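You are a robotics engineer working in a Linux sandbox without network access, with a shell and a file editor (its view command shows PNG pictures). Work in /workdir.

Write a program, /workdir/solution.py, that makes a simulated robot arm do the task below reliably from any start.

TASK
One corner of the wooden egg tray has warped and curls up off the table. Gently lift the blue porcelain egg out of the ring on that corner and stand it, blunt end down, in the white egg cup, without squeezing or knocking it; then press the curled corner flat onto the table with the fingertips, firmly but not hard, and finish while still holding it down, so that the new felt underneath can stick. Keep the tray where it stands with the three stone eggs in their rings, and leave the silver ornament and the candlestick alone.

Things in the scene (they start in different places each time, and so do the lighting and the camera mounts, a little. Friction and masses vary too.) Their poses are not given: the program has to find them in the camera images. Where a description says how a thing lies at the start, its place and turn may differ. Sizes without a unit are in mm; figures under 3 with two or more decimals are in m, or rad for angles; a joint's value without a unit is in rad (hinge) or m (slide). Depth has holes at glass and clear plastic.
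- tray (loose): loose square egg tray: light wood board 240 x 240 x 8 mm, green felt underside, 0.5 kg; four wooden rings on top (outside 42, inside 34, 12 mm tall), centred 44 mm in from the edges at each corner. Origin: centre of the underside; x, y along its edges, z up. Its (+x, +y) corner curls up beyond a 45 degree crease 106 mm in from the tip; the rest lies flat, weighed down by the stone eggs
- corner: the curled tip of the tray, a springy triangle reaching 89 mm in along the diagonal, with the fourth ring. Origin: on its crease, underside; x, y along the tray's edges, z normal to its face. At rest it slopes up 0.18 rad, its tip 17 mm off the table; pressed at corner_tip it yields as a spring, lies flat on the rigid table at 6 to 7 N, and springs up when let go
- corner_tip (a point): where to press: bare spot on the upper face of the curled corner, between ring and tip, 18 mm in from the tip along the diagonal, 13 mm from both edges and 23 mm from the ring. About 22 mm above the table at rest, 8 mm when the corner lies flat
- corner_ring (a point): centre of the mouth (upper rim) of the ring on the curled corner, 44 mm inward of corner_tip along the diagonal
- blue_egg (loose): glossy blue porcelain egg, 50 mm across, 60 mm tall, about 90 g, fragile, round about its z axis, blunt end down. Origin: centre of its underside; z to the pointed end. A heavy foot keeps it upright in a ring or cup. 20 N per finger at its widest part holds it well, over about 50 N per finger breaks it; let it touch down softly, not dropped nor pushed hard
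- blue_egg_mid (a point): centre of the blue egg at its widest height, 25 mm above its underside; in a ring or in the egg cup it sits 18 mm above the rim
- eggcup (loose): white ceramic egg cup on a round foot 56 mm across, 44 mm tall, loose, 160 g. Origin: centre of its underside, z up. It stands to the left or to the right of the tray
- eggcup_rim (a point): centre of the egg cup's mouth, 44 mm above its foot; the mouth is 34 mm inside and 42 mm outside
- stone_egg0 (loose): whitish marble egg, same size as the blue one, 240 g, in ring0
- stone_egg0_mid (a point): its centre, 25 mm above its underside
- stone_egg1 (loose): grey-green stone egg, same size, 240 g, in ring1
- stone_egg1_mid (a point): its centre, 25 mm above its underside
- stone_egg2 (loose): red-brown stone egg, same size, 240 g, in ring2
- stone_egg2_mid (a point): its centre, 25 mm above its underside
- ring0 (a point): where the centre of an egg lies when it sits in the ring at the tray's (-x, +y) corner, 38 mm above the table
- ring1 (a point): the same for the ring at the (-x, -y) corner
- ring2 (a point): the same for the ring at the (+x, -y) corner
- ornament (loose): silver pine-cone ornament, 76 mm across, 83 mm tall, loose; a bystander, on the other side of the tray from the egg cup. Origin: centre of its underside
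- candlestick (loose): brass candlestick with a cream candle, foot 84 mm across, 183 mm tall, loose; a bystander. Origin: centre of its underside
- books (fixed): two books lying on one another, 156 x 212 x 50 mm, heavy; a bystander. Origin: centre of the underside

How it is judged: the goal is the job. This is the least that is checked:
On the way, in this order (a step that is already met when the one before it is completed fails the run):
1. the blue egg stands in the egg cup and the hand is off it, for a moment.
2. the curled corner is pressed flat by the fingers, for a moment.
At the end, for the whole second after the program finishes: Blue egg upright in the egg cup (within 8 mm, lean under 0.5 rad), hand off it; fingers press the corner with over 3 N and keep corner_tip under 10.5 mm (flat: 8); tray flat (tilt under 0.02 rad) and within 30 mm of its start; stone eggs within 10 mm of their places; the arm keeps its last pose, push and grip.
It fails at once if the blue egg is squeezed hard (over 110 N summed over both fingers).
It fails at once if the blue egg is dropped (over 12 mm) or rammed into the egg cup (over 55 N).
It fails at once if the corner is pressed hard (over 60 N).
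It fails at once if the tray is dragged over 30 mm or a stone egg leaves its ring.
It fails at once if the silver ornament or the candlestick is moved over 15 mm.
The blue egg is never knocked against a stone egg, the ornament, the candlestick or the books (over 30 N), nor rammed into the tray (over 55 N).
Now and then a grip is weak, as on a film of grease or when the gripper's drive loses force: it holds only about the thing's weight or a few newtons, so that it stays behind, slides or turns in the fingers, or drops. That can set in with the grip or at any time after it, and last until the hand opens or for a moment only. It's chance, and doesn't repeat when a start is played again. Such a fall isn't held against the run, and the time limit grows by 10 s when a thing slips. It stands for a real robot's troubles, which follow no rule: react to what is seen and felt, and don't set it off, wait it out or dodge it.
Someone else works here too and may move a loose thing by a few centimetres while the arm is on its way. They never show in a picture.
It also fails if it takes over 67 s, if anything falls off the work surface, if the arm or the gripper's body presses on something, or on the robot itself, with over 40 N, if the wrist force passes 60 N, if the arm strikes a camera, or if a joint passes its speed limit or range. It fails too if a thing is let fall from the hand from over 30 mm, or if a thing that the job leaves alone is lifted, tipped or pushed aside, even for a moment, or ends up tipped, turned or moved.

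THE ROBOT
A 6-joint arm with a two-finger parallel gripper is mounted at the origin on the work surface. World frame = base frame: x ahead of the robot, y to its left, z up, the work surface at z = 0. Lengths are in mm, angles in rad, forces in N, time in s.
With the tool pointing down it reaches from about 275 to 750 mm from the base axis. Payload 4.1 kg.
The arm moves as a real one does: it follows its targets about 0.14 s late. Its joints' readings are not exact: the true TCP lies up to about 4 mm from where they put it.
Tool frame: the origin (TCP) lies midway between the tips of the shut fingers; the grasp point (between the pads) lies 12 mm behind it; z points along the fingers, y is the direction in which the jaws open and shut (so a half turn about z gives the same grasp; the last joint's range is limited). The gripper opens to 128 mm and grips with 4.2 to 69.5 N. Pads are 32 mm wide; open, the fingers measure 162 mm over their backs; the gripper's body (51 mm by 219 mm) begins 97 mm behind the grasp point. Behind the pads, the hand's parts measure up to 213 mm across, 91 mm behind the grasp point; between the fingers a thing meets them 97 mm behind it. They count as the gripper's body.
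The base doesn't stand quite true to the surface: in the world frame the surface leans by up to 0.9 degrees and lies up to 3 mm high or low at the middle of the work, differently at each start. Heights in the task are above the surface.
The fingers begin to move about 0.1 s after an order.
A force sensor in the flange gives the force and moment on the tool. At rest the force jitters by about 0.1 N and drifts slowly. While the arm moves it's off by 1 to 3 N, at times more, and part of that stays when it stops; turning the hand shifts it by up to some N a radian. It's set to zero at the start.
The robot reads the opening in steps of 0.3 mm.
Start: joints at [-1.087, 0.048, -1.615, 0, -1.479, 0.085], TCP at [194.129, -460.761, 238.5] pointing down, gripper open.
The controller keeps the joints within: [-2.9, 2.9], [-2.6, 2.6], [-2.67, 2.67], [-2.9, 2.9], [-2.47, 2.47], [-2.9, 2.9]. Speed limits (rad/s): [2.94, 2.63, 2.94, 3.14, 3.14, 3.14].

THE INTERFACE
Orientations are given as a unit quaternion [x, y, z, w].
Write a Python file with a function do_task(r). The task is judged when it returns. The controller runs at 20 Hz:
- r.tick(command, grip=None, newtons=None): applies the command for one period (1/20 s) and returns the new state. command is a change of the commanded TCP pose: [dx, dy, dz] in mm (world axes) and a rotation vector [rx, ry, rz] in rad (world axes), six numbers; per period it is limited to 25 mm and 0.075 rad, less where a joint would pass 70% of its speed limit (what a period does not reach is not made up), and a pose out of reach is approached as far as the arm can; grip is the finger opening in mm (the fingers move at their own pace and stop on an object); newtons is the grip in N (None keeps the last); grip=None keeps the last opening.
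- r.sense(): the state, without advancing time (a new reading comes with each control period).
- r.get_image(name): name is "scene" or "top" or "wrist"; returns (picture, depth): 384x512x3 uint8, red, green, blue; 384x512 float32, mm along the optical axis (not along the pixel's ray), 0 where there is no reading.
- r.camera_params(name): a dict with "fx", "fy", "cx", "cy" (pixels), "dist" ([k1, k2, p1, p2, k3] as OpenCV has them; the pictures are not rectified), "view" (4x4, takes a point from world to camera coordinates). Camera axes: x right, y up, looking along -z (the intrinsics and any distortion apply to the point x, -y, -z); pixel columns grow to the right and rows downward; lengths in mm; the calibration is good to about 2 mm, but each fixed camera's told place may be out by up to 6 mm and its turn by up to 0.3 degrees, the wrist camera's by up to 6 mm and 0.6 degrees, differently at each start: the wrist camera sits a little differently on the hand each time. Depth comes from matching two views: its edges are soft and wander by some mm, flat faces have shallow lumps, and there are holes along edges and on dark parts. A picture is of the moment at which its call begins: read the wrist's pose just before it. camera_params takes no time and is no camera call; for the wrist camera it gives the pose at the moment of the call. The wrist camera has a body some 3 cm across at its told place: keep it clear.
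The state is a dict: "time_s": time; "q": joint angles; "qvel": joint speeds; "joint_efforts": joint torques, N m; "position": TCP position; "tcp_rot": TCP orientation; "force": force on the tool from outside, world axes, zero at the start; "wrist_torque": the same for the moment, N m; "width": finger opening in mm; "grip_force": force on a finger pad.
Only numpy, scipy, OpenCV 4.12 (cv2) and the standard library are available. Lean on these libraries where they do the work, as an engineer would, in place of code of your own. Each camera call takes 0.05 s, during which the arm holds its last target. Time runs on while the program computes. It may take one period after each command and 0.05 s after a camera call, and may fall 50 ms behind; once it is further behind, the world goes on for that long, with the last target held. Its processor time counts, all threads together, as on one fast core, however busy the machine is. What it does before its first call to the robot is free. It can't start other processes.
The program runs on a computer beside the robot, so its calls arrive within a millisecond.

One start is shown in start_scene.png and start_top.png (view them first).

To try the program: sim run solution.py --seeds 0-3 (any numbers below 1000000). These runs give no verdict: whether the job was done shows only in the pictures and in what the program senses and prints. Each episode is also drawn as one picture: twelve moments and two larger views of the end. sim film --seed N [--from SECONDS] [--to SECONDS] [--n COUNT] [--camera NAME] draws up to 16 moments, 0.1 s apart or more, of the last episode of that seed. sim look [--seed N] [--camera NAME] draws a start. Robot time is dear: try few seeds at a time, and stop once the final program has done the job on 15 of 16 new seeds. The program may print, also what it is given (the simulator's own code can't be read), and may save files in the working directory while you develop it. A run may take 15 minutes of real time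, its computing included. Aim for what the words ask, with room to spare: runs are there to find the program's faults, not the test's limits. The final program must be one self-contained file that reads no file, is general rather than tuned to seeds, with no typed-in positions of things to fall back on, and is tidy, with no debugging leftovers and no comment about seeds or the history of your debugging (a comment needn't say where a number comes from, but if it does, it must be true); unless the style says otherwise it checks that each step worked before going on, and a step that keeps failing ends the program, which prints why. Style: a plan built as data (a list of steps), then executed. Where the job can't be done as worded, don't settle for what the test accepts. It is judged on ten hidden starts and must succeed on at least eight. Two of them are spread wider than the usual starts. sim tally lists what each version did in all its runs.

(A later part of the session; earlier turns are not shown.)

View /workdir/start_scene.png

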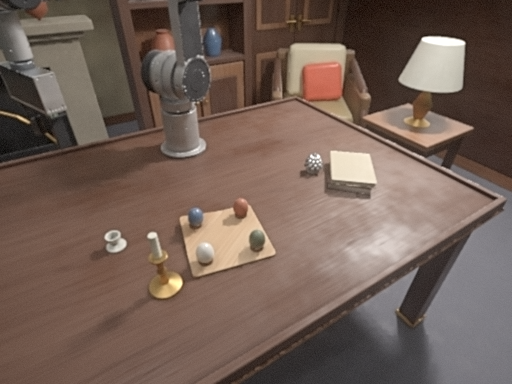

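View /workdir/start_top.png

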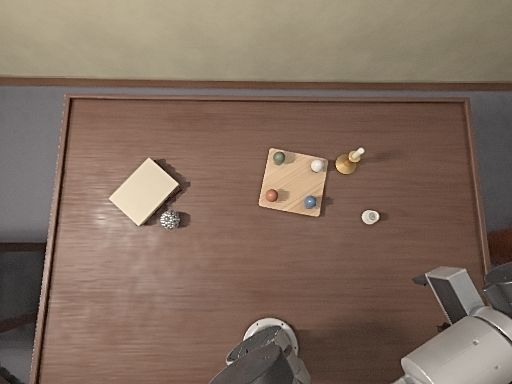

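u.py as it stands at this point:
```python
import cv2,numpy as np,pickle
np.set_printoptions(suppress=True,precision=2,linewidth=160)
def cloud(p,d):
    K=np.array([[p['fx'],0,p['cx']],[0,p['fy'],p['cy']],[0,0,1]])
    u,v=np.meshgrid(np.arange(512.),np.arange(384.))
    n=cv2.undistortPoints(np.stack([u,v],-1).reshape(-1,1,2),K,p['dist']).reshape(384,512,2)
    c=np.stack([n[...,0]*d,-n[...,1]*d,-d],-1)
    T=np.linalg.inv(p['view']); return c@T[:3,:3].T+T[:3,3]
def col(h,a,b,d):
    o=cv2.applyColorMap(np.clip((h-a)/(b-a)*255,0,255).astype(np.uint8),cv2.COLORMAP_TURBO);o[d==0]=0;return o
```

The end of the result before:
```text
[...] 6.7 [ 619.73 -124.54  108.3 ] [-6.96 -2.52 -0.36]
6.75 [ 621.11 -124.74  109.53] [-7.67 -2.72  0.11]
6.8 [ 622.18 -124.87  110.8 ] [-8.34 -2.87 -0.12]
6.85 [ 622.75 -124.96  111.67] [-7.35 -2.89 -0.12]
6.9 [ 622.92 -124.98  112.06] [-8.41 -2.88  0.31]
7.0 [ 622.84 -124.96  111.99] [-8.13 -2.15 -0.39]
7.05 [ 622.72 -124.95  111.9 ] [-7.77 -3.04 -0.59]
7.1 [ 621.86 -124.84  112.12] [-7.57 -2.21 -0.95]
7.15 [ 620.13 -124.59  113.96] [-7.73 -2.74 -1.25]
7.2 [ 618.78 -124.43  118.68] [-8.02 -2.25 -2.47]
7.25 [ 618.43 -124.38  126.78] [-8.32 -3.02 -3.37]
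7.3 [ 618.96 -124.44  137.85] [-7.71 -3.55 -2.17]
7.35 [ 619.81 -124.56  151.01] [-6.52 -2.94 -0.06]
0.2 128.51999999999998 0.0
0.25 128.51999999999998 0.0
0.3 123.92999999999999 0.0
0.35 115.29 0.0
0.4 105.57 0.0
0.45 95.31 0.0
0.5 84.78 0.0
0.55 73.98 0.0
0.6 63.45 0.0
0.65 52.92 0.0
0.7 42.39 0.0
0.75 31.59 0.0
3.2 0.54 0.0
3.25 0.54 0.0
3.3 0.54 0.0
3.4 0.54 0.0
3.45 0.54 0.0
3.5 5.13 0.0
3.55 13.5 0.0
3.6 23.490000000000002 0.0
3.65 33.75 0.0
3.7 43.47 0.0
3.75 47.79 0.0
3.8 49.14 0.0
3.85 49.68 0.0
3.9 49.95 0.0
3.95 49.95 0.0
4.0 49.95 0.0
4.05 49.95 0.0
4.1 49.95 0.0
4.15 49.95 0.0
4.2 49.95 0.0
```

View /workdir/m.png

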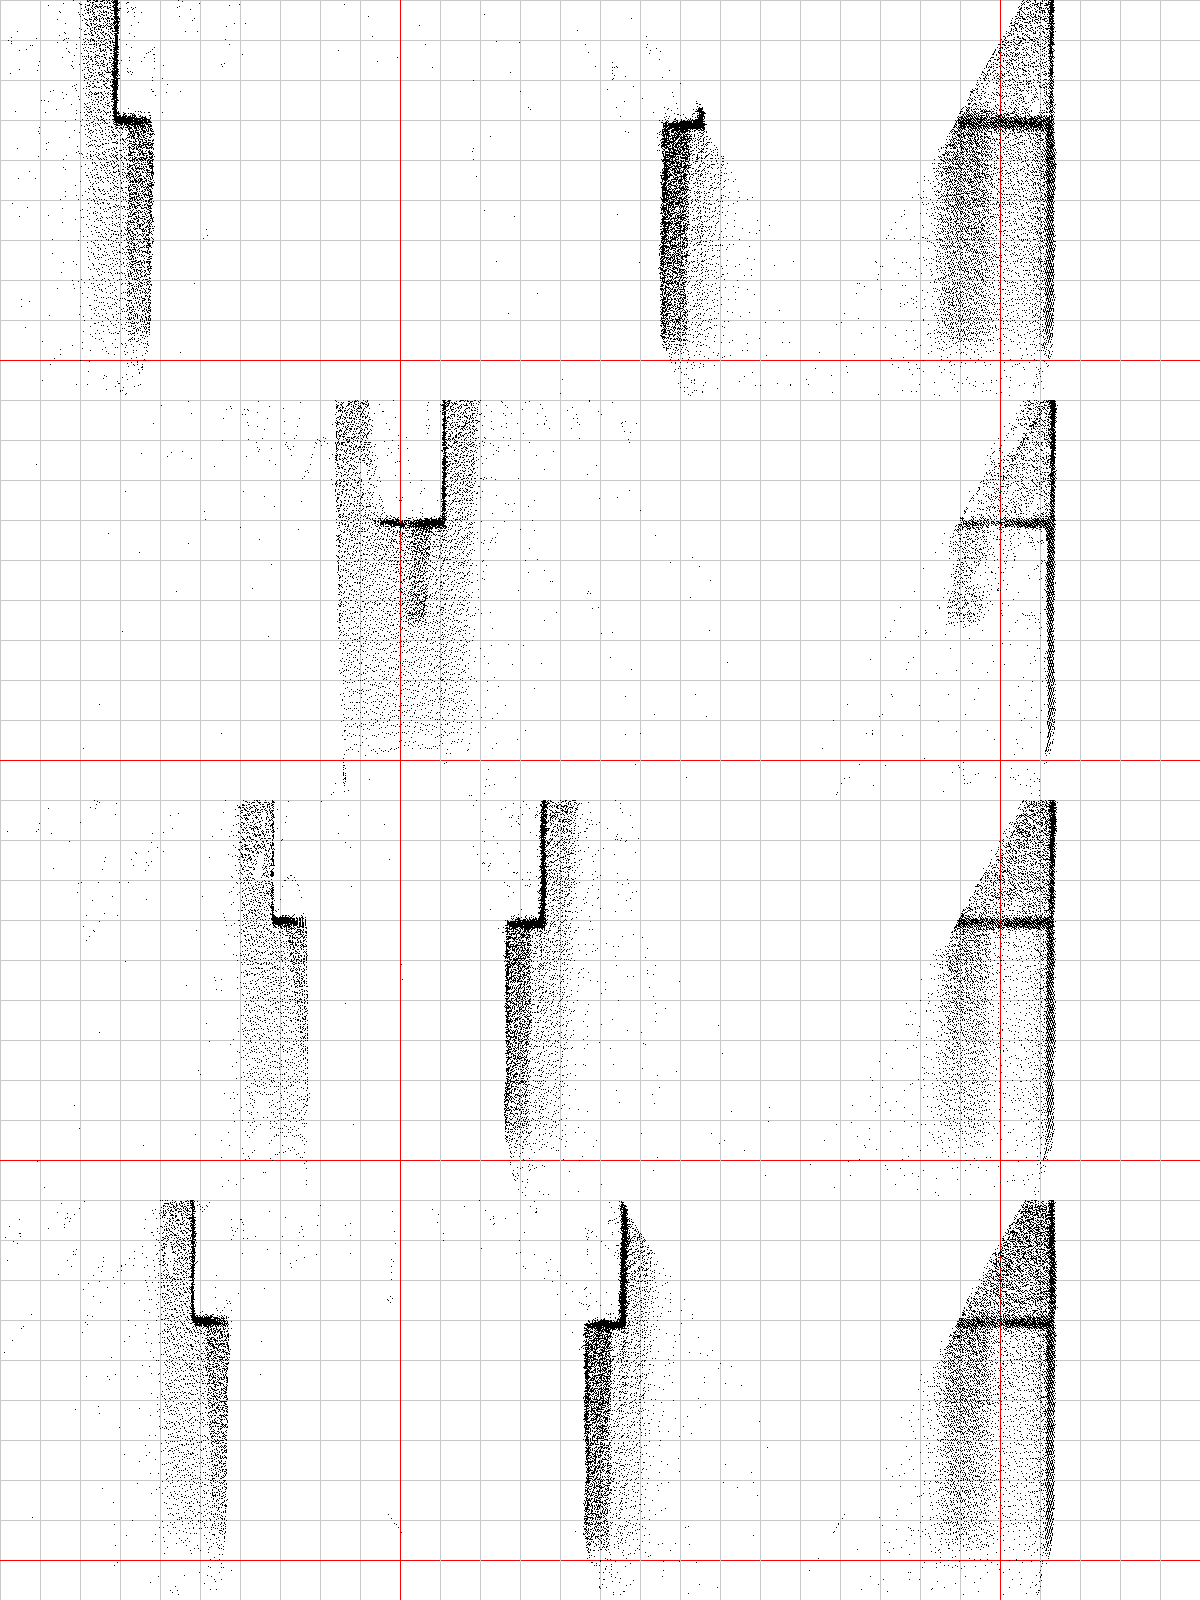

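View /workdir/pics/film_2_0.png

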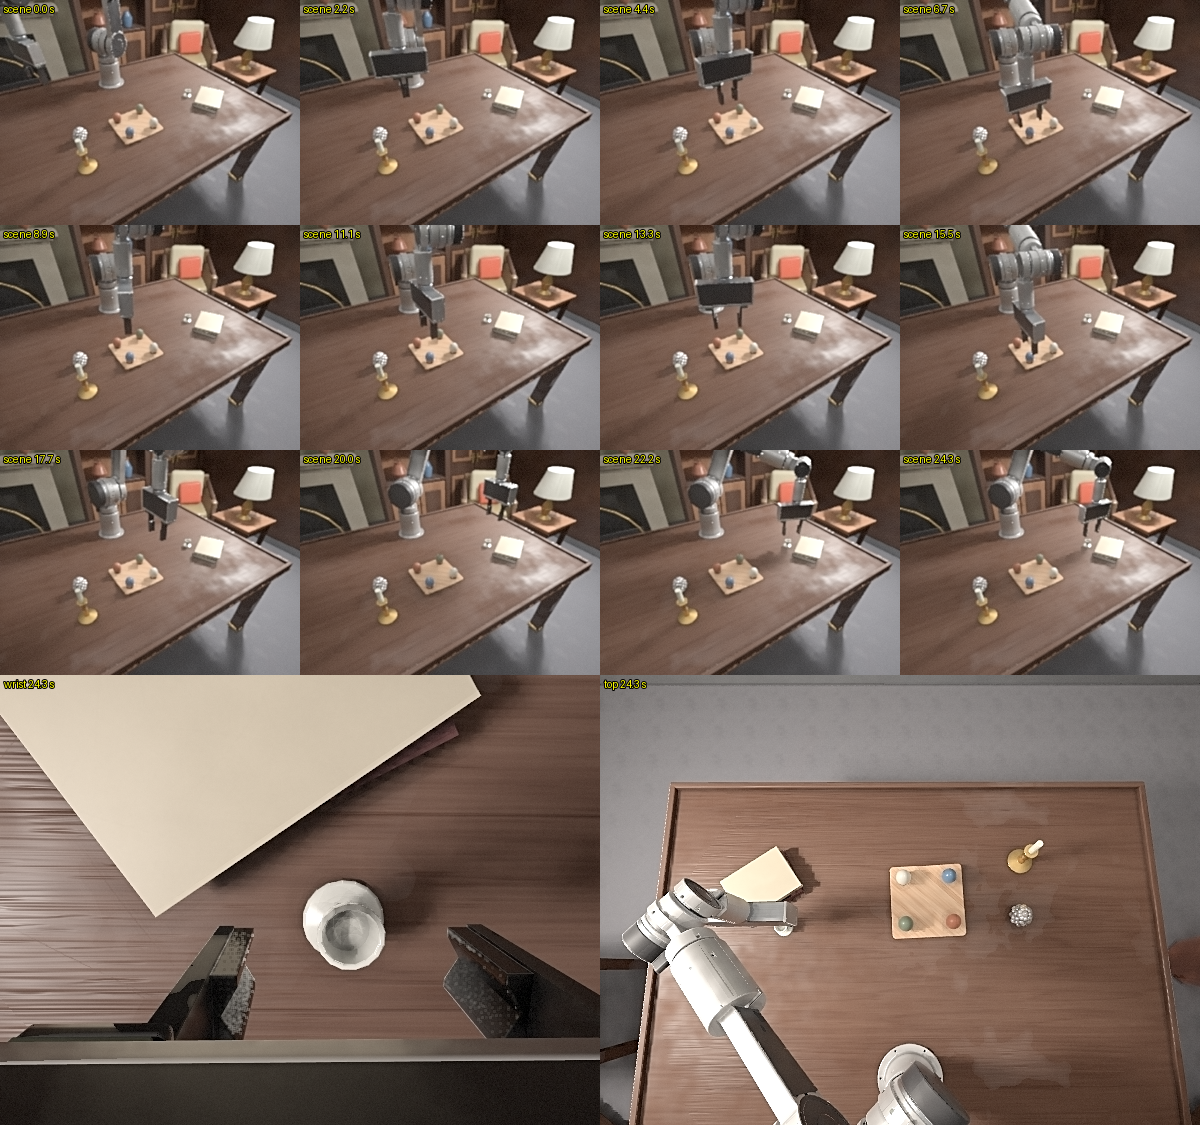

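```bash
cd /workdir; cat > a.py <<'E'
from u import *
from scipy.spatial.transform import Rotation as R
from scipy.optimize import least_squares
out,log=pickle.load(open('d/q1.pkl','rb'))
def tool(s,P): return (P-s['position'])@R.from_quat(s['tcp_rot']).as_matrix()
allq=[]
for tag,s,p,im,d in out[2:]:
    P=cloud(p,d);f=im.astype(int);T=tool(s,P);Rm=R.from_quat(s['tcp_rot']).as_matrix()
    w=s['width']/2
    q=T[(d>0)&(abs(T[...,0])<28)&(abs(abs(T[...,1])-w-8)<20)&(T[...,2]<-12)&(T[...,2]>-80)][::5]
    def box(q,lo,hi):
        e=np.maximum(np.array(lo)-q,q-np.array(hi));return np.linalg.norm(np.maximum(e,0),axis=1)+np.minimum(e.max(1),0)
    def res(o):
        a=q+o;a[:,1]=abs(a[:,1])-w
        return np.minimum(box(a,[-16,0,-59],[16,17,0]),box(a,[-16,9,-110],[16,17,0]))
    o=least_squares(res,np.zeros(3),loss='soft_l1',f_scale=.5);print(tag,w,o.x,np.median(abs(o.fun)),len(q))
    P=P+Rm@o.x
    if tag[0]=='e':
        m=(d>0)&(f[...,2]>f[...,0]+25)&(T[...,2]>10)
        m=cv2.erode(m.astype(np.uint8),np.ones((5,5)))>0
        q=P[m]
        def res(c,q):
            ax=R.from_rotvec([c[3],c[4],0]).apply([0,0,1]);e=q-c[:3];a=e@ax
            return (np.sqrt(((e**2).sum(1)-a*a)/625+(a/np.where(a>0,35,25))**2)-1)*25
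        o=least_squares(res,np.r_[np.median(q,0)-[0,0,25],0,0],args=(q,),loss='soft_l1',f_scale=.5);print('   egg',o.x,np.std(o.fun),len(q))
        if tag=='e110':allq.append(q)
q=np.vstack(allq);o=least_squares(res,o.x,args=(q,),loss='soft_l1',f_scale=.5);print(o.x,np.std(o.fun))
c=o.x;ax=R.from_rotvec([c[3],c[4],0]).apply([0,0,1]);e=q-c[:3];a=e@ax
for z in range(0,36,3):print(z,o.fun[(a>z)&(a<z+3)].mean().round(2))
E
python3 a.py
```

```text
open 64.25999999999999 [ 3.4  -2.29 -0.08] 0.6360197895180448 2417
shut 0.27 [ 3.13 -2.11  0.11] 0.40116253542787916 1331
w50 24.975 [ 3.28 -2.21  0.18] 0.49249245748325166 1967
e240 44.955000000000005 [ 3.32 -2.19  0.05] 0.5718217181262233 2404
   egg [ 622.66 -127.44   41.93    0.05   -0.05] 0.48583260335863276 722
e110 44.955000000000005 [ 3.26 -2.21  0.06] 0.5653739900179815 2401
   egg [ 620.78 -131.63   42.22   -0.11    0.09] 0.43682302068200257 1790
e110 44.955000000000005 [ 3.25 -2.17  0.14] 0.5766172757736001 2409
   egg [ 619.49 -130.51   41.98    0.02    0.05] 0.46288297758094177 2116
e110 44.955000000000005 [ 3.23 -2.22  0.09] 0.5730513607695897 2402
   egg [ 621.71 -129.47   42.2     0.17    0.07] 0.44039715040491667 1724
c240 44.955000000000005 [ 3.23 -2.22  0.02] 0.5607525636251864 2387
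c100 44.955000000000005 [ 3.29 -2.18  0.09] 0.5457451304099399 2434
c100 44.955000000000005 [ 3.29 -2.21  0.17] 0.5427447517335331 2284
Traceback (most recent call last):
  File "/workdir/a.py", line 27, in <module>
    q=np.vstack(allq);o=least_squares(res,o.x,args=(q,),loss='soft_l1',f_scale=.5);print(o.x,np.std(o.fun))
                        ~~~~~~~~~~~~~^^^^^^^^^^^^^^^^^^^^^^^^^^^^^^^^^^^^^^^^^^^^^
TypeError: res() takes 1 positional argument but 2 were given
```

```bash
cd /workdir; cat > a.py <<'E'
from u import *
from scipy.spatial.transform import Rotation as R
from scipy.optimize import least_squares
out,log=pickle.load(open('d/q1.pkl','rb'))
allq=[]
def res(c,q,up=35,pr=0):
    ax=R.from_rotvec([c[3],c[4],0]).apply([0,0,1]);e=q-c[:3];a=e@ax
    return np.r_[(np.sqrt(((e**2).sum(1)-a*a)/625+(a/np.where(a>0,up,25))**2)-1)*25,pr*c[3:]]
for tag,s,p,im,d in out[2:]:
    if tag!='e110':continue
    P=cloud(p,d)+R.from_quat(s['tcp_rot']).apply([3.0,-1.7,0]);f=im.astype(int)
    m=(d>0)&(f[...,2]>f[...,0]+25)&(P[...,2]<95)
    for k in (3,7,11):
      q=P[cv2.erode(m.astype(np.uint8),np.ones((k,k)))>0]
      for pr in (0,1000):
        o=least_squares(res,np.r_[np.median(q,0)-[0,0,25],0,0],args=(q,35,pr),loss='soft_l1',f_scale=.5);print(k,pr,o.x,np.std(o.fun).round(2),len(q))
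    allq.append(P[cv2.erode(m.astype(np.uint8),np.ones((5,5)))>0])
q=np.vstack(allq);o=least_squares(res,o.x,args=(q,),loss='soft_l1',f_scale=.5);print(o.x,np.std(o.fun))
c=o.x;ax=R.from_rotvec([c[3],c[4],0]).apply([0,0,1]);e=q-c[:3];a=e@ax
for z in range(0,36,3):print(z,o.fun[:-2][(a>z)&(a<z+3)].mean().round(2))
E
python3 a.py
```

```text
3 0 [ 620.51 -131.8    42.25   -0.09    0.09] 0.44 2199
3 1000 [ 621.66 -130.73   42.12   -0.      0.  ] 0.46 2199
7 0 [ 620.37 -132.53   42.33   -0.14    0.1 ] 0.44 1386
7 1000 [ 621.75 -130.77   42.1    -0.      0.  ] 0.46 1386
11 0 [ 619.51 -133.27   42.53   -0.18    0.17] 0.44 690
11 1000 [ 621.95 -130.79   42.02   -0.      0.  ] 0.46 690
3 0 [ 620.1  -130.92   42.11    0.      0.04] 0.46 2460
3 1000 [ 620.58 -130.95   42.1     0.      0.  ] 0.46 2460
7 0 [ 619.77 -130.83   42.13    0.01    0.05] 0.46 1776
7 1000 [ 620.51 -130.94   42.1     0.      0.  ] 0.46 1776
11 0 [ 619.33 -131.13   42.16   -0.02    0.08] 0.46 1154
11 1000 [ 620.46 -130.91   42.11   -0.      0.  ] 0.46 1154
3 0 [ 621.36 -129.6    42.22    0.14    0.06] 0.44 2103
3 1000 [ 622.18 -131.57   42.05    0.      0.  ] 0.45 2103
7 0 [ 621.47 -128.45   42.41    0.22    0.05] 0.45 1327
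7 1000 [ 622.15 -131.6    42.04    0.      0.  ] 0.46 1327
11 0 [ 622.06 -128.3    42.43    0.23    0.01] 0.44 626
11 1000 [ 622.26 -131.69   42.05    0.      0.  ] 0.45 626
[ 619.48 -130.33   42.38    0.06    0.14] 0.5162604920761309
0 nan
3 nan
6 nan
9 -0.9
12 -0.31
15 -0.06
18 0.13
21 0.03
24 -0.06
27 -0.0
30 -0.04
33 0.08
/workdir/a.py:20: RuntimeWarning: Mean of empty slice.
  for z in range(0,36,3):print(z,o.fun[:-2][(a>z)&(a<z+3)].mean().round(2))
numpy/_core/_methods.py:144: RuntimeWarning: invalid value encountered in scalar divide
  ret = ret.dtype.type(ret / rcount)
```

```bash
cd /workdir; cat > solution.py <<'E'
"""Stand the blue egg in the egg cup, then hold the tray's curled corner flat.

The fixed cameras give a rough map. The wrist camera, calibrated against the
fingers, measures each target just before the hand goes down on it, and every
descent is guarded by the force sensor. The job itself is PLAN, at the end.
Units: mm, rad, N, s. The tool always points down; its yaw is that of its x axis.
"""
from collections import Counter, namedtuple

import cv2
import numpy as np
from scipy import ndimage
from scipy.optimize import least_squares
from scipy.spatial.transform import Rotation

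DT = 0.05
TIME_LIMIT = 67.0
SLIP_ALLOWANCE = 10.0
UP = np.array([0.0, 0.0, 1.0])

# The things.
EGG_RADIUS = 25.0          # also the height of its middle above its underside
EGG_POINT = 35.0           # from its middle to its pointed end
EGG_SEAT = 18.0            # its middle above the rim that it sits in
CUP_HEIGHT = 44.0
BOARD = 8.0
RING_PITCH = 152.0
RING_TO_SPOT = 44.0        # from the curled corner's ring out to the spot to press
CANDLE_HEIGHT = 183.0
CANDLE_RADIUS = 30.0

# The hand.
PAD_HALF_WIDTH = 16.0
PAD_LENGTH = 59.0
PAD_THICKNESS = 9.0
FINGER_THICKNESS = 17.0
FINGER_LENGTH = 103.0
WRIST_RANGE = 2.6

# How the job is done.
OPENING = 78.0
GRIP_FORCE = 20.0
GRIP_DEPTH = 14.0          # fingertips below the egg's middle
TRAVEL_HEIGHT = 115.0
CORNER_VIEW_HEIGHT = 150.0
TOUCH_FORCE = 2.5
BUMP_FORCE = 9.0
PRESS_FORCE = 15.0

Egg = namedtuple("Egg", "mid axis")
Blob = namedtuple("Blob", "xy top span colour")


class StepFailed(Exception):
    """A step did not work; the plan says where to take it up again."""


class EggSlipped(StepFailed):
    """The fingers lost their hold on the egg."""


def heading(angle):
    return np.array([np.cos(angle), np.sin(angle)])


def bearing(vector):
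    return np.arctan2(vector[1], vector[0])


def wrap(angle):
    return (angle + np.pi) % (2 * np.pi) - np.pi


def distance(a, b):
    """Horizontal distance between points, or arrays of points."""
    return np.linalg.norm(np.asarray(a)[..., :2] - np.asarray(b)[..., :2], axis=-1)


def thin(points, count):
    return points[::max(1, len(points) // count)]


def box_distance(points, low, high):
    """Signed distance from points to an axis-aligned box."""
    excess = np.maximum(np.array(low) - points, points - np.array(high))
    return np.linalg.norm(np.maximum(excess, 0), axis=-1) + np.minimum(excess.max(-1), 0)


def hand_boxes(width):
    """Fingers, body and wrist camera as boxes in the tool frame."""
    inner, outer = width / 2, width / 2 + FINGER_THICKNESS
    return [((-PAD_HALF_WIDTH, inner, -FINGER_LENGTH), (PAD_HALF_WIDTH, outer, 0)),
            ((-PAD_HALF_WIDTH, -outer, -FINGER_LENGTH), (PAD_HALF_WIDTH, -inner, 0)),
            ((-27, -110, -300), (27, 110, -FINGER_LENGTH)),
            ((27, -45, -300), (90, 0, -170))]


# ------------------------------------------------------------------------ motion

class Arm:
    """Keeps track of the commanded pose and moves it smoothly."""

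    def __init__(self, robot):
        self.robot = robot
        self.state = robot.sense()
        self.target = np.array(self.state["position"])
        self.yaw = self.state["q"][0] - self.state["q"][5]
        self.watch = None  # called after each period; may raise StepFailed

    def tick(self, target=None, yaw=None, grip=None):
        target = self.target if target is None else np.array(target, float)
        yaw = self.yaw if yaw is None else yaw
        self.state = self.robot.tick([*(target - self.target), 0, 0, yaw - self.yaw],
                                     grip=grip, newtons=GRIP_FORCE)
        self.target, self.yaw = target, yaw
        if self.watch:
            self.watch()

    def wait(self, seconds):
        for _ in range(round(seconds / DT)):
            self.tick()

    def rest_force(self):
        readings = []
        for _ in range(5):
            self.tick()
            readings.append(self.state["force"])
        return np.mean(readings, axis=0)

    def settle(self):
        """Waits for the arm to stand still in free air, and takes up its real pose."""
        trail = []
        for _ in range(24):
            self.tick()
            trail.append(self.state["position"])
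            if len(trail) >= 6 and np.ptp(trail[-5:], axis=0).max() < 0.5:
                break
        position = np.mean(trail[-5:], axis=0)
        if np.linalg.norm(position - self.target) > 1.5:
            self.target = position
        tool_x = Rotation.from_quat(self.state["tcp_rot"]).apply([1, 0, 0])
        yaw_error = wrap(bearing(tool_x) - self.yaw)
        if abs(yaw_error) > 0.02:
            self.yaw += yaw_error

    def move(self, goal, yaw=None, via=None, speed=220.0, guard=None):
        """Minimum-jerk move, bent toward `via`; backs off from a force over `guard`."""
        start, goal = self.target, np.array(goal, float)
        via = (start + goal) / 2 if via is None else via
        start_yaw, turn = self.yaw, 0.0 if yaw is None else yaw - self.yaw
        length = np.linalg.norm(via - start) + np.linalg.norm(goal - via)
        seconds = max(length / speed, abs(turn) / 0.7, 0.3 + 0.07 * np.sqrt(length))
        free = self.state["force"]
        for t in np.linspace(0, 1, int(seconds / DT) + 2)[1:]:
            s = t ** 3 * (10 - 15 * t + 6 * t * t)
            self.tick(bezier(start, via, goal, s), start_yaw + s * turn)
            if guard and np.linalg.norm(self.state["force"] - free) > guard:
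                self.tick(self.state["position"] + 3 * UP)
                raise StepFailed("the hand met something on its way")

    def rise_to(self, z):
        if self.target[2] < z - 1:
            self.move([*self.target[:2], z], speed=150.0)

    def set_opening(self, width, speed):
        """Moves the fingers at `speed` and waits for them to stop."""
        start = self.state["width"]
        for grip in np.linspace(start, width, int(abs(width - start) / speed / DT) + 2)[1:]:
            self.tick(grip=grip)
        self.wait(0.3)


def bezier(start, via, goal, s):
    return (1 - s) ** 2 * start + 2 * s * (1 - s) * via + s * s * goal


# ------------------------------------------------------------------------ vision

class View:
    """One picture as world points, leaving out the hand and blurred depth edges."""

    def __init__(self, points, colour, valid, state):
        self.points, self.colour = points, colour.astype(np.float32)
        self.position = state["position"]
        self.rotation = Rotation.from_quat(state["tcp_rot"]).as_matrix()
        self.measured = valid
        x, y, z = np.moveaxis(points, -1, 0)
        self.valid = (valid & (x > 60) & (x < 850) & (abs(y) < 680) & (np.hypot(x, y) > 190)
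                      & (z > -40) & (z < CANDLE_HEIGHT + 25))
        near = self.valid & (z > self.position[2] - 15)
        local = self.to_tool(points[near])
        gap = np.min([box_distance(local, *box) for box in hand_boxes(state["width"])], axis=0)
        self.off_hand = self.valid.copy()
        self.off_hand[near] = gap > 15
        self.valid[near] = gap > 2.5
        self.table = fit_table(points[::6, ::6][self.off_hand[::6, ::6]])
        self.height = z - table_z(self.table, points)

    def to_tool(self, points):
        return (points - self.position) @ self.rotation

    def relief(self, mask=True):
        """The points off the hand as (x, y, height above the table)."""
        mask = self.off_hand & mask
        return np.column_stack([self.points[mask][:, :2], self.height[mask]])


class Cameras:
    def __init__(self, robot):
        self.robot = robot
        self.wrist_offset = np.zeros(3)  # the wrist camera's mounting error, tool frame
        self.rays = {name: self._pixel_rays(name) for name in ("top", "scene", "wrist")}

    def _pixel_rays(self, name):
        p = self.robot.camera_params(name)
        matrix = np.array([[p["fx"], 0, p["cx"]], [0, p["fy"], p["cy"]], [0, 0, 1]])
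        pixels = np.mgrid[:512, :384].T.reshape(-1, 1, 2).astype(np.float32)
        x, y = cv2.undistortPoints(pixels, matrix, np.array(p["dist"])).reshape(-1, 2).T
        return np.stack([x, -y, -np.ones_like(x)], axis=-1).reshape(384, 512, 3)

    def look(self, name):
        state = self.robot.sense()
        pose = np.linalg.inv(self.robot.camera_params(name)["view"])
        colour, depth = self.robot.get_image(name)
        if name == "wrist":
            pose[:3, 3] += Rotation.from_quat(state["tcp_rot"]).apply(self.wrist_offset)
        points = cv2.transform(self.rays[name] * depth[..., None], pose[:3])
        kernel = np.ones((3, 3), np.uint8)
        spread = (cv2.dilate(depth, kernel)
                  - cv2.erode(np.where(depth > 0, depth, np.float32(1e5)), kernel))
        return View(points, colour, (depth > 0) & (spread < 0.05 * depth), state)

    def calibrate_wrist(self, width):
        """Shifts the wrist camera so that the fingers appear where they are."""
        view = self.look("wrist")
        local = view.to_tool(view.points[view.measured])
        local[:, 1] = local[:, 1]
        seen = local[(abs(local[:, 0]) < 28) & (abs(abs(local[:, 1]) - width / 2 - 8) < 20)
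                     & (abs(local[:, 2] + 46) < 34)]
        if len(seen) < 500:
            raise StepFailed("the wrist camera does not see the fingers")
        seen = thin(seen, 1500)

        def misfit(offset):
            p = seen + offset
            p[:, 1] = abs(p[:, 1]) - width / 2
            far_corner = (PAD_HALF_WIDTH, FINGER_THICKNESS, 0)
            return np.minimum(
                box_distance(p, (-PAD_HALF_WIDTH, 0, -PAD_LENGTH), far_corner),
                box_distance(p, (-PAD_HALF_WIDTH, PAD_THICKNESS, -FINGER_LENGTH), far_corner))

        fit = least_squares(misfit, np.zeros(3), loss="soft_l1", f_scale=0.5)
        if np.median(abs(fit.fun)) > 1.5:
            raise StepFailed("the fingers do not look as they should")
        self.wrist_offset += fit.x


def table_z(table, points):
    points = np.asarray(points)
    return table[0] * points[..., 0] + table[1] * points[..., 1] + table[2]


def fit_table(points):
    """The lowest well-supported level plane, as (a, b, c) of z = a x + b y + c."""
    if len(points) < 100:
        raise StepFailed("the table is not in view")
    points = thin(points, 1500).astype(float)
    design, z = np.column_stack([points[:, :2], np.ones(len(points))]), points[:, 2]
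    triples = np.random.default_rng(0).integers(len(points), size=(250, 3))
    planes = (np.linalg.pinv(design[triples]) @ z[triples][..., None])[..., 0]
    above = z - planes @ design.T
    score = (abs(above) < 2.5).sum(1) - 4 * (above < -5).sum(1)
    score[abs(planes[:, :2]).max(1) > 0.05] = -10 * len(points)
    plane = planes[score.argmax()]
    for _ in range(2):
        on = abs(z - design @ plane) < 3
        plane = np.linalg.lstsq(design[on], z[on], rcond=None)[0]
    return plane


def find_blobs(view, cell=5.0):
    """The separate things that stand higher than the tray."""
    mask = view.off_hand & (view.height > 30)
    points, colours = view.relief(mask), view.colour[mask]
    if not len(points):
        return []
    cells = tuple(((points[:, :2] - points[:, :2].min(0)) / cell).astype(int).T)
    grid = np.zeros(np.max(cells, axis=1) + 1, bool)
    grid[cells] = True
    labels = ndimage.label(grid, np.ones((3, 3)))[0][cells]
    blobs = []
    for label in np.flatnonzero(np.bincount(labels) >= 15):
        own = points[labels == label]
        low, high = np.percentile(own, [3, 97], axis=0)
        blobs.append(Blob((low + high)[:2] / 2, high[2], (high - low)[:2].max(),
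                          np.median(colours[labels == label], axis=0)))
    return blobs


def is_blue(colour):
    red, green, blue = np.moveaxis(colour, -1, 0)
    return (blue > 1.18 * red + 4) & (blue > green + 3)


def is_egg_sized(blob):
    return 58 < blob.top < 90 and 25 < blob.span < 62


def is_cup(blob):
    return (35 < blob.top < 53 and 24 < blob.span < 62
            and blob.colour.min() > 0.75 * blob.colour.max())


def blue_patch(view, least):
    """The points of the largest blue patch above the table, or None."""
    mask = is_blue(view.colour) & view.valid & (view.height > 8)
    labels, count = ndimage.label(mask)
    if not count:
        return None
    patch = view.points[labels == np.bincount(labels[mask]).argmax()]
    return patch.astype(float) if len(patch) >= least else None


def fit_egg(view):
    """The blue egg in a wrist view, or None."""
    points = blue_patch(view, 250)
    if points is None:
        return None
    points = thin(points, 700)

    def misfit(mid, axis):
        offset = points - mid
        along = offset @ axis
        across_squared = (offset ** 2).sum(1) - along ** 2
        stretch = np.where(along > 0, EGG_RADIUS / EGG_POINT, 1.0)
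        return np.sqrt(across_squared + (along * stretch) ** 2) - EGG_RADIUS

    def tilted(lean):
        return Rotation.from_rotvec([*lean, 0]).apply(UP)

    robust = dict(loss="soft_l1", f_scale=0.5, max_nfev=25)
    fit = least_squares(lambda p: misfit(p, UP), np.median(points, 0) - EGG_RADIUS * UP, **robust)
    egg = Egg(fit.x, UP)
    free = least_squares(lambda p: misfit(p[:3], tilted(p[3:])), [*fit.x, 0, 0], **robust)
    if np.linalg.norm(free.x[3:]) > 0.3 and free.cost < 0.85 * fit.cost:
        fit, egg = free, Egg(free.x[:3], tilted(free.x[3:]))
    return egg if np.median(abs(fit.fun)) < 1.2 else None


def find_rim(points, near, rise, reach=90):
    """Centre (x, y, height) of a 34/42 mm rim standing `rise` proud, or None."""
    half = reach + 30
    cells = np.round(points[:, :2] - near[:2]).astype(int) + half
    inside = ((cells >= 0) & (cells <= 2 * half)).all(1)
    points, cells = points[inside], tuple(cells[inside].T)
    heights = np.zeros((2 * half + 1,) * 2, np.float32)
    known = heights.copy()
    np.maximum.at(heights, cells, points[:, 2].astype(np.float32))
    known[cells] = 1
    radius = np.hypot(*np.mgrid[-30:31, -30:31])

    def band(inner, outer):
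        kernel = ((radius >= inner) & (radius <= outer)).astype(np.float32)
        kernel /= kernel.sum()
        seen, total = (cv2.filter2D(a, -1, kernel, borderType=cv2.BORDER_CONSTANT)
                       for a in (known, heights))
        return total / np.maximum(seen, 1e-3), seen

    (hollow, seen_in), (rim, seen_on), (around, seen_out) = (
        band(0, 13), band(17.5, 20.5), band(24, 30))
    score = np.minimum(rim - hollow, rim - around)
    score[(seen_on < 0.25) | (seen_in < 0.1) | (seen_out < 0.1)] = 0
    peak = np.unravel_index(score.argmax(), score.shape)
    if score[peak] < 0.5 * rise:
        return None
    centre = np.array(peak) - half + near[:2]
    crest = points[(abs(distance(points, centre) - 19) < 4) & (points[:, 2] > rim[peak] - 4)]
    fit = least_squares(lambda c: distance(crest, c) - 19, centre, loss="soft_l1")
    return np.array([*fit.x, np.median(crest[:, 2])])


def find_diagonal(corner, blobs, guess=None):
    """Bearing from the tray's centre to its curled corner, from the stone eggs, or None."""
    stones = np.array([b.xy for b in blobs if is_egg_sized(b) and not is_blue(b.colour)])
    if not len(stones):
        return None
    angles = np.arange(-np.pi, np.pi, 0.005) if guess is None else guess + np.arange(-0.6, 0.6, 0.005)
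    errors = []
    for turn, spacing in ((-np.pi / 4, 1.0), (0.0, np.sqrt(2)), (np.pi / 4, 1.0)):
        places = corner[:2] - RING_PITCH * spacing * heading(angles + turn).T
        errors.append(np.minimum(distance(places[:, None], stones).min(1), 20.0))
    best = (np.array(errors) ** 2).sum(0).argmin()
    found = (np.array(errors)[:, best] < 20).sum()
    return angles[best] if found >= (2 if guess is None else 1) else None


# ----------------------------------------------------------------------- the job

class Job:
    """The robot, and what is known of the table so far."""

    def __init__(self, robot):
        self.cameras = Cameras(robot)
        self.arm = Arm(robot)
        self.table = None
        self.obstacles = np.zeros((0, 3))  # (x, y, height)
        self.candle = None
        self.cup = None
        self.ring = None
        self.diagonal = None
        self.egg = None       # its middle while it stands free
        self.in_hand = None   # its middle in the tool frame while it is held
        self.in_cup = False
        self.rim = None       # the cup's mouth, as the wrist camera saw it
        self.spot = None      # where to press

    def above(self, xy, height):
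        return np.array([*xy[:2], table_z(self.table, xy) + height])

    def scan(self, wrist_view=None):
        """Renews the obstacle map; returns the fixed cameras' views and their blobs."""
        views = [self.cameras.look(name) for name in ("top", "scene")]
        blobs = [find_blobs(view) for view in views]
        tall = [b for b in blobs[0] + blobs[1] if b.top > 115 and b.span < 100
                and b.colour[0] > 1.15 * b.colour[2]]
        if tall:
            self.candle = tall[0].xy
        parts = [view.relief((view.height > 30) & (view.height < 100)) for view in views]
        if wrist_view:
            parts.append(wrist_view.relief((wrist_view.height > 5) & (wrist_view.height < 100)))
        cells, counts = np.unique(np.round(np.vstack(parts)[::2] / 5).astype(np.int32),
                                  axis=0, return_counts=True)
        self.obstacles = 5.0 * cells
        if self.candle is not None:
            outline = self.candle + CANDLE_RADIUS * heading(np.linspace(0, 2 * np.pi, 16)).T
            self.obstacles = np.vstack(
                [self.obstacles, np.column_stack([outline, np.full(16, CANDLE_HEIGHT + 12)])])
        return views, blobs

    def choose_yaw(self, xy, height, width, yaws, costs=0.0):
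        """Of `yaws`, one that the wrist can reach and that keeps the hand clear there."""
        yaws = np.asarray(yaws)
        costs = costs + 4.0 * abs(yaws - self.arm.yaw)
        costs[abs(bearing(xy) - yaws) > WRIST_RANGE] = np.inf
        reach = distance(self.obstacles, xy)
        near = self.obstacles[(reach > 38) & (reach < 170)] - [*xy[:2], height]
        for i in np.flatnonzero(np.isfinite(costs)):
            local = np.column_stack([near[:, :2] @ heading(yaws[i]),
                                     near[:, :2] @ heading(yaws[i] - np.pi / 2), -near[:, 2]])
            scale = np.array([1, 1, 4])  # heights are better known, and stay as they are
            clearance = min(box_distance(local * scale, low * scale, high * scale).min(initial=40)
                            for low, high in hand_boxes(width))
            costs[i] += 0.05 * (40 - clearance) ** 2
        return yaws[costs.argmin()]

    def travel(self, xy, yaw, height=TRAVEL_HEIGHT, speed=220.0):
        """Crosses the table, round the candlestick and rather not over other things."""
        arm = self.arm
        arm.rise_to(self.above(arm.target, TRAVEL_HEIGHT)[2] - 3)
        start, goal = arm.target, self.above(xy, height)
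        sideways = np.cross(goal - start, UP)
        things = thin(self.obstacles[self.obstacles[:, 2] > 55], 300)

        def cost(via):
            path = bezier(start, via, goal, np.linspace(0, 1, 30)[:, None])
            radius = distance(path, (0, 0))
            toll = 1 + np.maximum(310 - radius, 0) + np.maximum(radius - 730, 0)
            if self.candle is not None:
                toll += np.maximum(135 - distance(path, self.candle), 0) ** 2 / 50
            if self.in_hand is not None:
                toll += distance(path[:, None], things).min(1, initial=np.inf) < 45
            return distance(path[1:], path[:-1]) @ toll[1:]

        via = min(((start + goal) / 2 + bend * sideways for bend in np.linspace(-1, 1, 21)), key=cost)
        arm.move(goal, yaw, via, speed)
        arm.settle()
        if distance(arm.target, goal) > 15:
            raise StepFailed("the place is out of reach")

    def any_yaw(self):
        return self.arm.yaw + np.arange(-18, 19) * np.pi / 18

    def grasp_yaw(self):
        yaws = self.any_yaw()
        on_corner = distance(self.egg, self.ring) < 60
        along_slope = 12.0 * on_corner * np.sin(yaws - self.diagonal) ** 2
        height = self.egg[2] - table_z(self.table, self.egg) - GRIP_DEPTH
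        return self.choose_yaw(self.egg, height, OPENING, yaws, along_slope)

    def check_hold(self):
        if self.arm.state["width"] < 2 * EGG_RADIUS - 6:
            raise EggSlipped("the egg has left the fingers")

    def held_egg(self, view):
        """The egg's middle in the tool frame."""
        egg = fit_egg(view)
        if egg is None or np.linalg.norm(view.to_tool(egg.mid)) > 35:
            raise EggSlipped("the egg is not seen between the fingers")
        return view.to_tool(egg.mid)


def calibrate(job):
    job.cameras.calibrate_wrist(job.arm.state["width"])


def survey(job):
    """Rough places of the egg, the tray and the cup, from the fixed cameras."""
    views, blobs = job.scan()
    job.table = views[0].table
    for seen in reversed(blobs):
        for blob in seen:
            if is_cup(blob):
                job.cup = blob.xy
            elif is_egg_sized(blob) and is_blue(blob.colour):
                diagonal = find_diagonal(blob.xy, seen)
                if diagonal is not None:
                    job.ring, job.diagonal = blob.xy, diagonal
                    job.egg = job.above(blob.xy, blob.top - EGG_POINT)
    if job.egg is None or job.cup is None:
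        job.arm.move(job.arm.target + 70 * UP)
        raise StepFailed("the egg cup is not seen" if job.cup is None else "the tray is not seen")


def find_egg(job):
    """After a mishap: gets the hand clear and finds where the egg has come to rest."""
    arm = job.arm
    job.in_hand = None
    arm.set_opening(OPENING, speed=80.0)
    arm.rise_to(job.above(arm.target, 190.0)[2])
    arm.settle()
    view = job.cameras.look("wrist")
    views, _ = job.scan(view)
    for seen_by, least in ((view, 150), (views[0], 20), (views[1], 20)):
        patch = blue_patch(seen_by, least)
        if patch is not None:
            job.egg = np.array([*np.median(patch[:, :2], axis=0), patch[:, 2].max() - EGG_POINT])
            return
    aside = 0.45 if arm.target[1] < 0 else -0.45
    job.travel(480.0 * heading(bearing(arm.target) + aside), arm.yaw + aside, 230.0)
    raise StepFailed("the blue egg is not seen")


def go_to_egg(job):
    job.arm.tick(grip=OPENING)
    job.travel(job.egg, job.grasp_yaw(), speed=260.0)


def aim_at_egg(job):
    """Centres the hand over the egg, until two looks in a row agree."""
    arm = job.arm
    for attempt in range(8):
        view = job.cameras.look("wrist")
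        egg = fit_egg(view)
        if egg is None:
            raise StepFailed("the blue egg is not under the hand")
        shift = distance(egg.mid, job.egg)
        job.egg = egg.mid
        height = egg.mid[2] - table_z(view.table, egg.mid)
        job.in_cup = abs(height - CUP_HEIGHT - EGG_SEAT) < 6 and distance(egg.mid, job.cup) < 60
        if job.in_cup or (attempt and shift < 1.5 and distance(egg.mid, arm.target) < 2.5):
            return
        yaw = arm.yaw
        if attempt == 0 or shift > 15:
            job.scan(view)
            yaw = job.grasp_yaw()
        arm.move(egg.mid + 55 * UP, yaw) if abs(yaw - arm.yaw) < 0.01 and shift < 15 else \
            arm.move(job.above(egg.mid, TRAVEL_HEIGHT), yaw)
        arm.settle()
    raise StepFailed("the egg does not keep still")


def grasp_egg(job):
    arm = job.arm
    arm.move(job.egg - GRIP_DEPTH * UP, speed=70.0, guard=BUMP_FORCE)
    arm.wait(0.2)
    view = job.cameras.look("wrist")
    offset = job.held_egg(view)
    if np.hypot(*offset[:2]) > 6:
        raise StepFailed("the egg is not midway between the fingers")
    arm.set_opening(2 * EGG_RADIUS - 10, speed=45.0)
    arm.tick(grip=0)
    arm.wait(0.2)
    job.check_hold()
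    job.in_hand = job.held_egg(job.cameras.look("wrist"))


def lift_egg(job):
    """Lifts a little first, to see that the egg comes along."""
    arm = job.arm
    seat = arm.target
    arm.move(seat + 9 * UP)
    arm.wait(0.2)
    slide = job.held_egg(job.cameras.look("wrist"))[2] - job.in_hand[2]
    if slide > 3:
        arm.move(seat + min(slide, 9) * UP)
        raise EggSlipped("the egg stays behind")
    arm.watch = job.check_hold
    arm.rise_to(job.above(seat, TRAVEL_HEIGHT)[2])


def carry_egg(job):
    """Stops short of the cup, so that the egg does not hide it from the camera."""
    job.arm.watch = job.check_hold
    yaw = job.choose_yaw(job.cup, CUP_HEIGHT, OPENING, job.any_yaw())
    job.travel(job.cup - 30 * heading(yaw), yaw, speed=180.0)


def aim_at_cup(job):
    """Brings the egg, wherever it sits in the fingers, over the cup's mouth."""
    arm = job.arm
    arm.watch = job.check_hold
    for _ in range(5):
        view = job.cameras.look("wrist")
        job.in_hand = job.held_egg(view)
        rim = find_rim(view.relief(view.height < CUP_HEIGHT + 15), job.cup, rise=12)
        if rim is None or abs(rim[2] - CUP_HEIGHT) > 6:
            cups = [b.xy for seen in job.scan()[1] for b in seen if is_cup(b)]
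            job.cup = cups[0] if cups else job.cup
            raise StepFailed("the egg cup is not under the hand")
        job.cup = rim[:2]
        job.rim = np.array([*rim[:2], table_z(view.table, rim) + CUP_HEIGHT])
        egg_offset = view.rotation @ job.in_hand
        if distance(view.position + egg_offset, rim) < 2:
            return
        arm.move([*(rim - egg_offset)[:2], arm.target[2]])
        arm.settle()
    raise StepFailed("the egg does not stay over the cup")


def lower_egg(job):
    """Creeps down the last stretch until the cup is felt to take the egg."""
    arm = job.arm
    arm.watch = job.check_hold
    egg_offset = Rotation.from_quat(arm.state["tcp_rot"]).apply(job.in_hand)
    seated = job.rim + EGG_SEAT * UP - egg_offset
    arm.move(seated + 12 * UP, speed=70.0, guard=BUMP_FORCE)
    arm.wait(0.1)
    arm.move(seated + 4 * UP, guard=BUMP_FORCE)
    arm.wait(0.3)
    free = arm.rest_force()
    while arm.target[2] > seated[2] - 4:
        arm.tick(arm.target - 5.0 * DT * UP)
        if arm.state["force"][2] - free[2] > TOUCH_FORCE:
            arm.tick([*arm.target[:2], arm.state["position"][2]])
            break
    view = job.cameras.look("wrist")
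    mid = view.position + view.rotation @ job.held_egg(view)
    if abs(mid[2] - job.rim[2] - EGG_SEAT) > 4:
        arm.rise_to(job.above(mid, TRAVEL_HEIGHT)[2])
        raise StepFailed("the egg has not come down into the cup's mouth")


def release_egg(job):
    arm = job.arm
    arm.set_opening(OPENING, speed=50.0)
    job.in_hand = None
    arm.rise_to(job.above(arm.target, CORNER_VIEW_HEIGHT)[2])


def check_egg_in_cup(job):
    job.arm.wait(0.2)
    view = job.cameras.look("wrist")
    egg = fit_egg(view)
    if egg is None:
        raise StepFailed("the egg is not in the cup")
    height = egg.mid[2] - table_z(view.table, egg.mid)
    if abs(height - CUP_HEIGHT - EGG_SEAT) > 4 or egg.axis[2] < np.cos(0.4):
        raise StepFailed("the egg does not stand upright in the cup")
    job.in_cup = True


def press_yaw(job, spot):
    """The shut fingertips are about square: any of their sides may face the ring."""
    yaws = job.diagonal + np.arange(-6, 7) * np.pi / 2
    return job.choose_yaw(spot, BOARD, 0.0, yaws)


def go_to_corner(job):
    arm = job.arm
    arm.rise_to(job.above(arm.target, CORNER_VIEW_HEIGHT)[2])
    arm.tick(grip=OPENING)
    yaw = press_yaw(job, job.ring + RING_TO_SPOT * heading(job.diagonal))
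    job.travel(job.ring, yaw, CORNER_VIEW_HEIGHT, speed=260.0)


def aim_at_corner(job):
    """Finds the empty ring and the tray's diagonal, and shuts the fingers over the spot."""
    arm = job.arm
    view = job.cameras.look("wrist")
    ring = find_rim(view.relief(view.height < 36), job.ring, rise=10)
    if ring is None:
        raise StepFailed("the empty ring is not seen")
    _, blobs = job.scan(view)
    job.ring = ring[:2]
    diagonal = find_diagonal(ring, find_blobs(view), job.diagonal)
    if diagonal is not None:
        job.diagonal = diagonal
    spot = job.ring + (RING_TO_SPOT + 2) * heading(job.diagonal)
    job.spot = np.array([*spot, table_z(view.table, spot) + BOARD])
    arm.tick(grip=0)
    arm.move([*spot, arm.target[2] - 30], press_yaw(job, spot))


def press_corner(job):
    """Follows the springy corner down to the table and builds up the force."""
    arm = job.arm
    arm.move(job.spot + 28 * UP, speed=100.0, guard=BUMP_FORCE)
    arm.settle()
    free = arm.rest_force()[2]
    steady = 0
    for _ in range(round(8 / DT)):
        force = arm.state["force"][2] - free
        steady = steady + 1 if abs(force - PRESS_FORCE) < 2 else 0
        if steady >= 10:
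            return
        gap = arm.target[2] - job.spot[2]
        if gap < -6 and force < TOUCH_FORCE:
            raise StepFailed("the fingers have missed the corner")
        fastest = np.clip(2.5 * (gap - 2), 3.0, 15.0)
        speed = fastest if force < 8 else np.clip(0.25 * (PRESS_FORCE - force), -3.0, 2.0)
        arm.tick(arm.target - speed * DT * UP)
    raise StepFailed("the pressing force does not settle")


def check_corner_flat(job):
    """The fingertips must be one board's thickness above the table."""
    view = job.cameras.look("wrist")
    height = view.position[2] - table_z(view.table, view.position)
    if abs(height - BOARD) > 3.5:
        raise StepFailed(f"the fingertips have stopped {height:.1f} mm above the table")


# ---------------------------------------------------------------------- the plan

# `resume` is the step to go on from when this one fails, `tries` how often it may
# fail; steps that handle the egg are passed over once it stands in the cup.
Step = namedtuple("Step", "action resume tries handles_egg")

PLAN = [
    Step(calibrate, calibrate, 3, False),
    Step(survey, survey, 3, False),
    Step(find_egg, find_egg, 3, True),
    Step(go_to_egg, find_egg, 2, True),
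    Step(aim_at_egg, find_egg, 3, True),
    Step(grasp_egg, find_egg, 4, True),
    Step(lift_egg, find_egg, 4, True),
    Step(carry_egg, carry_egg, 3, True),
    Step(aim_at_cup, carry_egg, 3, True),
    Step(lower_egg, carry_egg, 3, True),
    Step(release_egg, find_egg, 2, True),
    Step(check_egg_in_cup, find_egg, 3, True),
    Step(go_to_corner, go_to_corner, 2, False),
    Step(aim_at_corner, go_to_corner, 3, False),
    Step(press_corner, go_to_corner, 3, False),
    Step(check_corner_flat, go_to_corner, 3, False),
]


def do_task(r):
    job = Job(r)
    actions = [step.action for step in PLAN]
    failures = Counter()
    index = 0
    while index < len(PLAN):
        step = PLAN[index]
        index += 1
        if step.handles_egg and job.in_cup:
            continue
        if step.action is find_egg and not failures:
            continue
        name = step.action.__name__
        try:
            step.action(job)
        except StepFailed as error:
            failures[name] += 1
            print(f"{r.sense()['time_s']:.1f} s, {name}: {error}")
            if failures[name] >= step.tries:
                print(f"Giving up: {name} keeps failing.")
                return
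            index = actions.index(find_egg if isinstance(error, EggSlipped) else step.resume)
        finally:
            job.arm.watch = None
    print("The egg stands in the cup and the corner is held flat.")
E
cat > hooks.py <<'E'

# ---- development hooks
import pickle, os, time as _t
np.set_printoptions(suppress=True,precision=2,linewidth=170)
_orig=do_task
class _Rec:
    def __init__(s,r): s.r=r; s.log=[]; s.ims=[]; s.step=''
    def __getattr__(s,n): return getattr(s.r,n)
    def tick(s,c,grip=None,newtons=None):
        grip=_inject(s,grip)
        st=s.r.tick(c,grip=grip,newtons=newtons); s.log.append((s.step,c,st)); return st
    def get_image(s,n):
        st=s.r.sense();p=s.r.camera_params(n);o=s.r.get_image(n);s.ims.append((s.step,n,st,p)+tuple(o));return o
def _inject(s,g): return g
_fe=fit_egg
def fit_egg(v):
    e=_fe(v)
    if VERB: print('      egg',None if e is None else (e.mid,v.to_tool(e.mid),e.axis,round(e.mid[2]-table_z(v.table,e.mid),1)))
    return e
_fr=find_rim
def find_rim(*a,**k):
    e=_fr(*a,**k)
    if VERB: print('      rim',e)
    return e
VERB=True
def do_task(r):
    rec=_Rec(r);new={}
    g=globals()
    def wrapf(f):
        def w(job):
            rec.step=f.__name__;n=len(rec.log)
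            try: f(job)
            finally:
                st=r.sense();F=np.array([l[2]['force'] for l in rec.log[max(n-1,0):]] or [np.zeros(3)])
                x=''
                if f.__name__=='calibrate':x=job.cameras.wrist_offset
                if f.__name__=='survey':x=(job.egg,job.cup,job.candle,job.diagonal)
                if f.__name__=='aim_at_corner':x=(job.spot,job.diagonal)
                if f.__name__=='check_corner_flat':
                    v=job.cameras.look('wrist');x=('tip h',v.position[2]-table_z(v.table,v.position),st['position'][2]-job.spot[2])
                print('%5.1f %-17s'%(st['time_s'],f.__name__),st['position'].round(1),'yaw %.2f w %.1f g %.1f'%(job.arm.yaw,st['width'],st['grip_force']),'dF',(F[-1]-F[0]).round(1),'max %.1f'%np.linalg.norm(F-F[0],axis=1).max(),x)
        w.__name__=f.__name__;return w
    for s in PLAN: new[s.action]=wrapf(s.action); g[s.action.__name__]=new[s.action]
    PLAN[:]=[s._replace(action=new[s.action],resume=new[s.resume]) for s in PLAN]
    try:_orig(rec)
    finally:
        fn='d/r%d.pkl'%(abs(r.camera_params('top')['view'][0][3])*1000);pickle.dump((rec.ims,rec.log),open(fn,'wb'));print(fn)
E
cat solution.py hooks.py > dev.py; sim run dev.py --seeds 0
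```

```text
seed 0: ran (4.41 s, 0.06 s of it while the program computed)
  peaks (forces smoothed over 0.04 s; joint_speed as a share of its limit): {'wrist_N': 0.78, 'joint_speed': 0.15}
  printed:
      0.1 calibrate         [ 193.9 -460.3  237.8] yaw -1.17 w 128.5 g 0.0 dF [0. 0. 0.] max 0.0 [ 3.42 -2.43 -0.03]
      1.1 survey            [ 194.7 -461.8  307.5] yaw -1.17 w 128.5 g 0.0 dF [ 0.1 -0.  -0.3] max 1.9 (None, array([469.74, 415.22]), array([ 684.6 , -374.22]), None)
    1.1 s, survey: the tray is not seen
      2.1 survey            [ 194.8 -462.   377.1] yaw -1.17 w 128.5 g 0.0 dF [-0.6  0.1 -0.1] max 1.5 (None, array([469.61, 410.5 ]), array([ 686.21, -377.52]), None)
    2.1 s, survey: the tray is not seen
      3.1 survey            [ 194.9 -462.2  447.2] yaw -1.17 w 128.5 g 0.0 dF [1.2 0.5 0.3] max 1.9 (None, array([467.82, 411.24]), array([ 686.3 , -374.79]), None)
    3.1 s, survey: the tray is not seen
    Giving up: survey keeps failing.
    d/r34477.pkl
seed 0 drawn, picture: /workdir/pics/film_3_0.png
1 run
```

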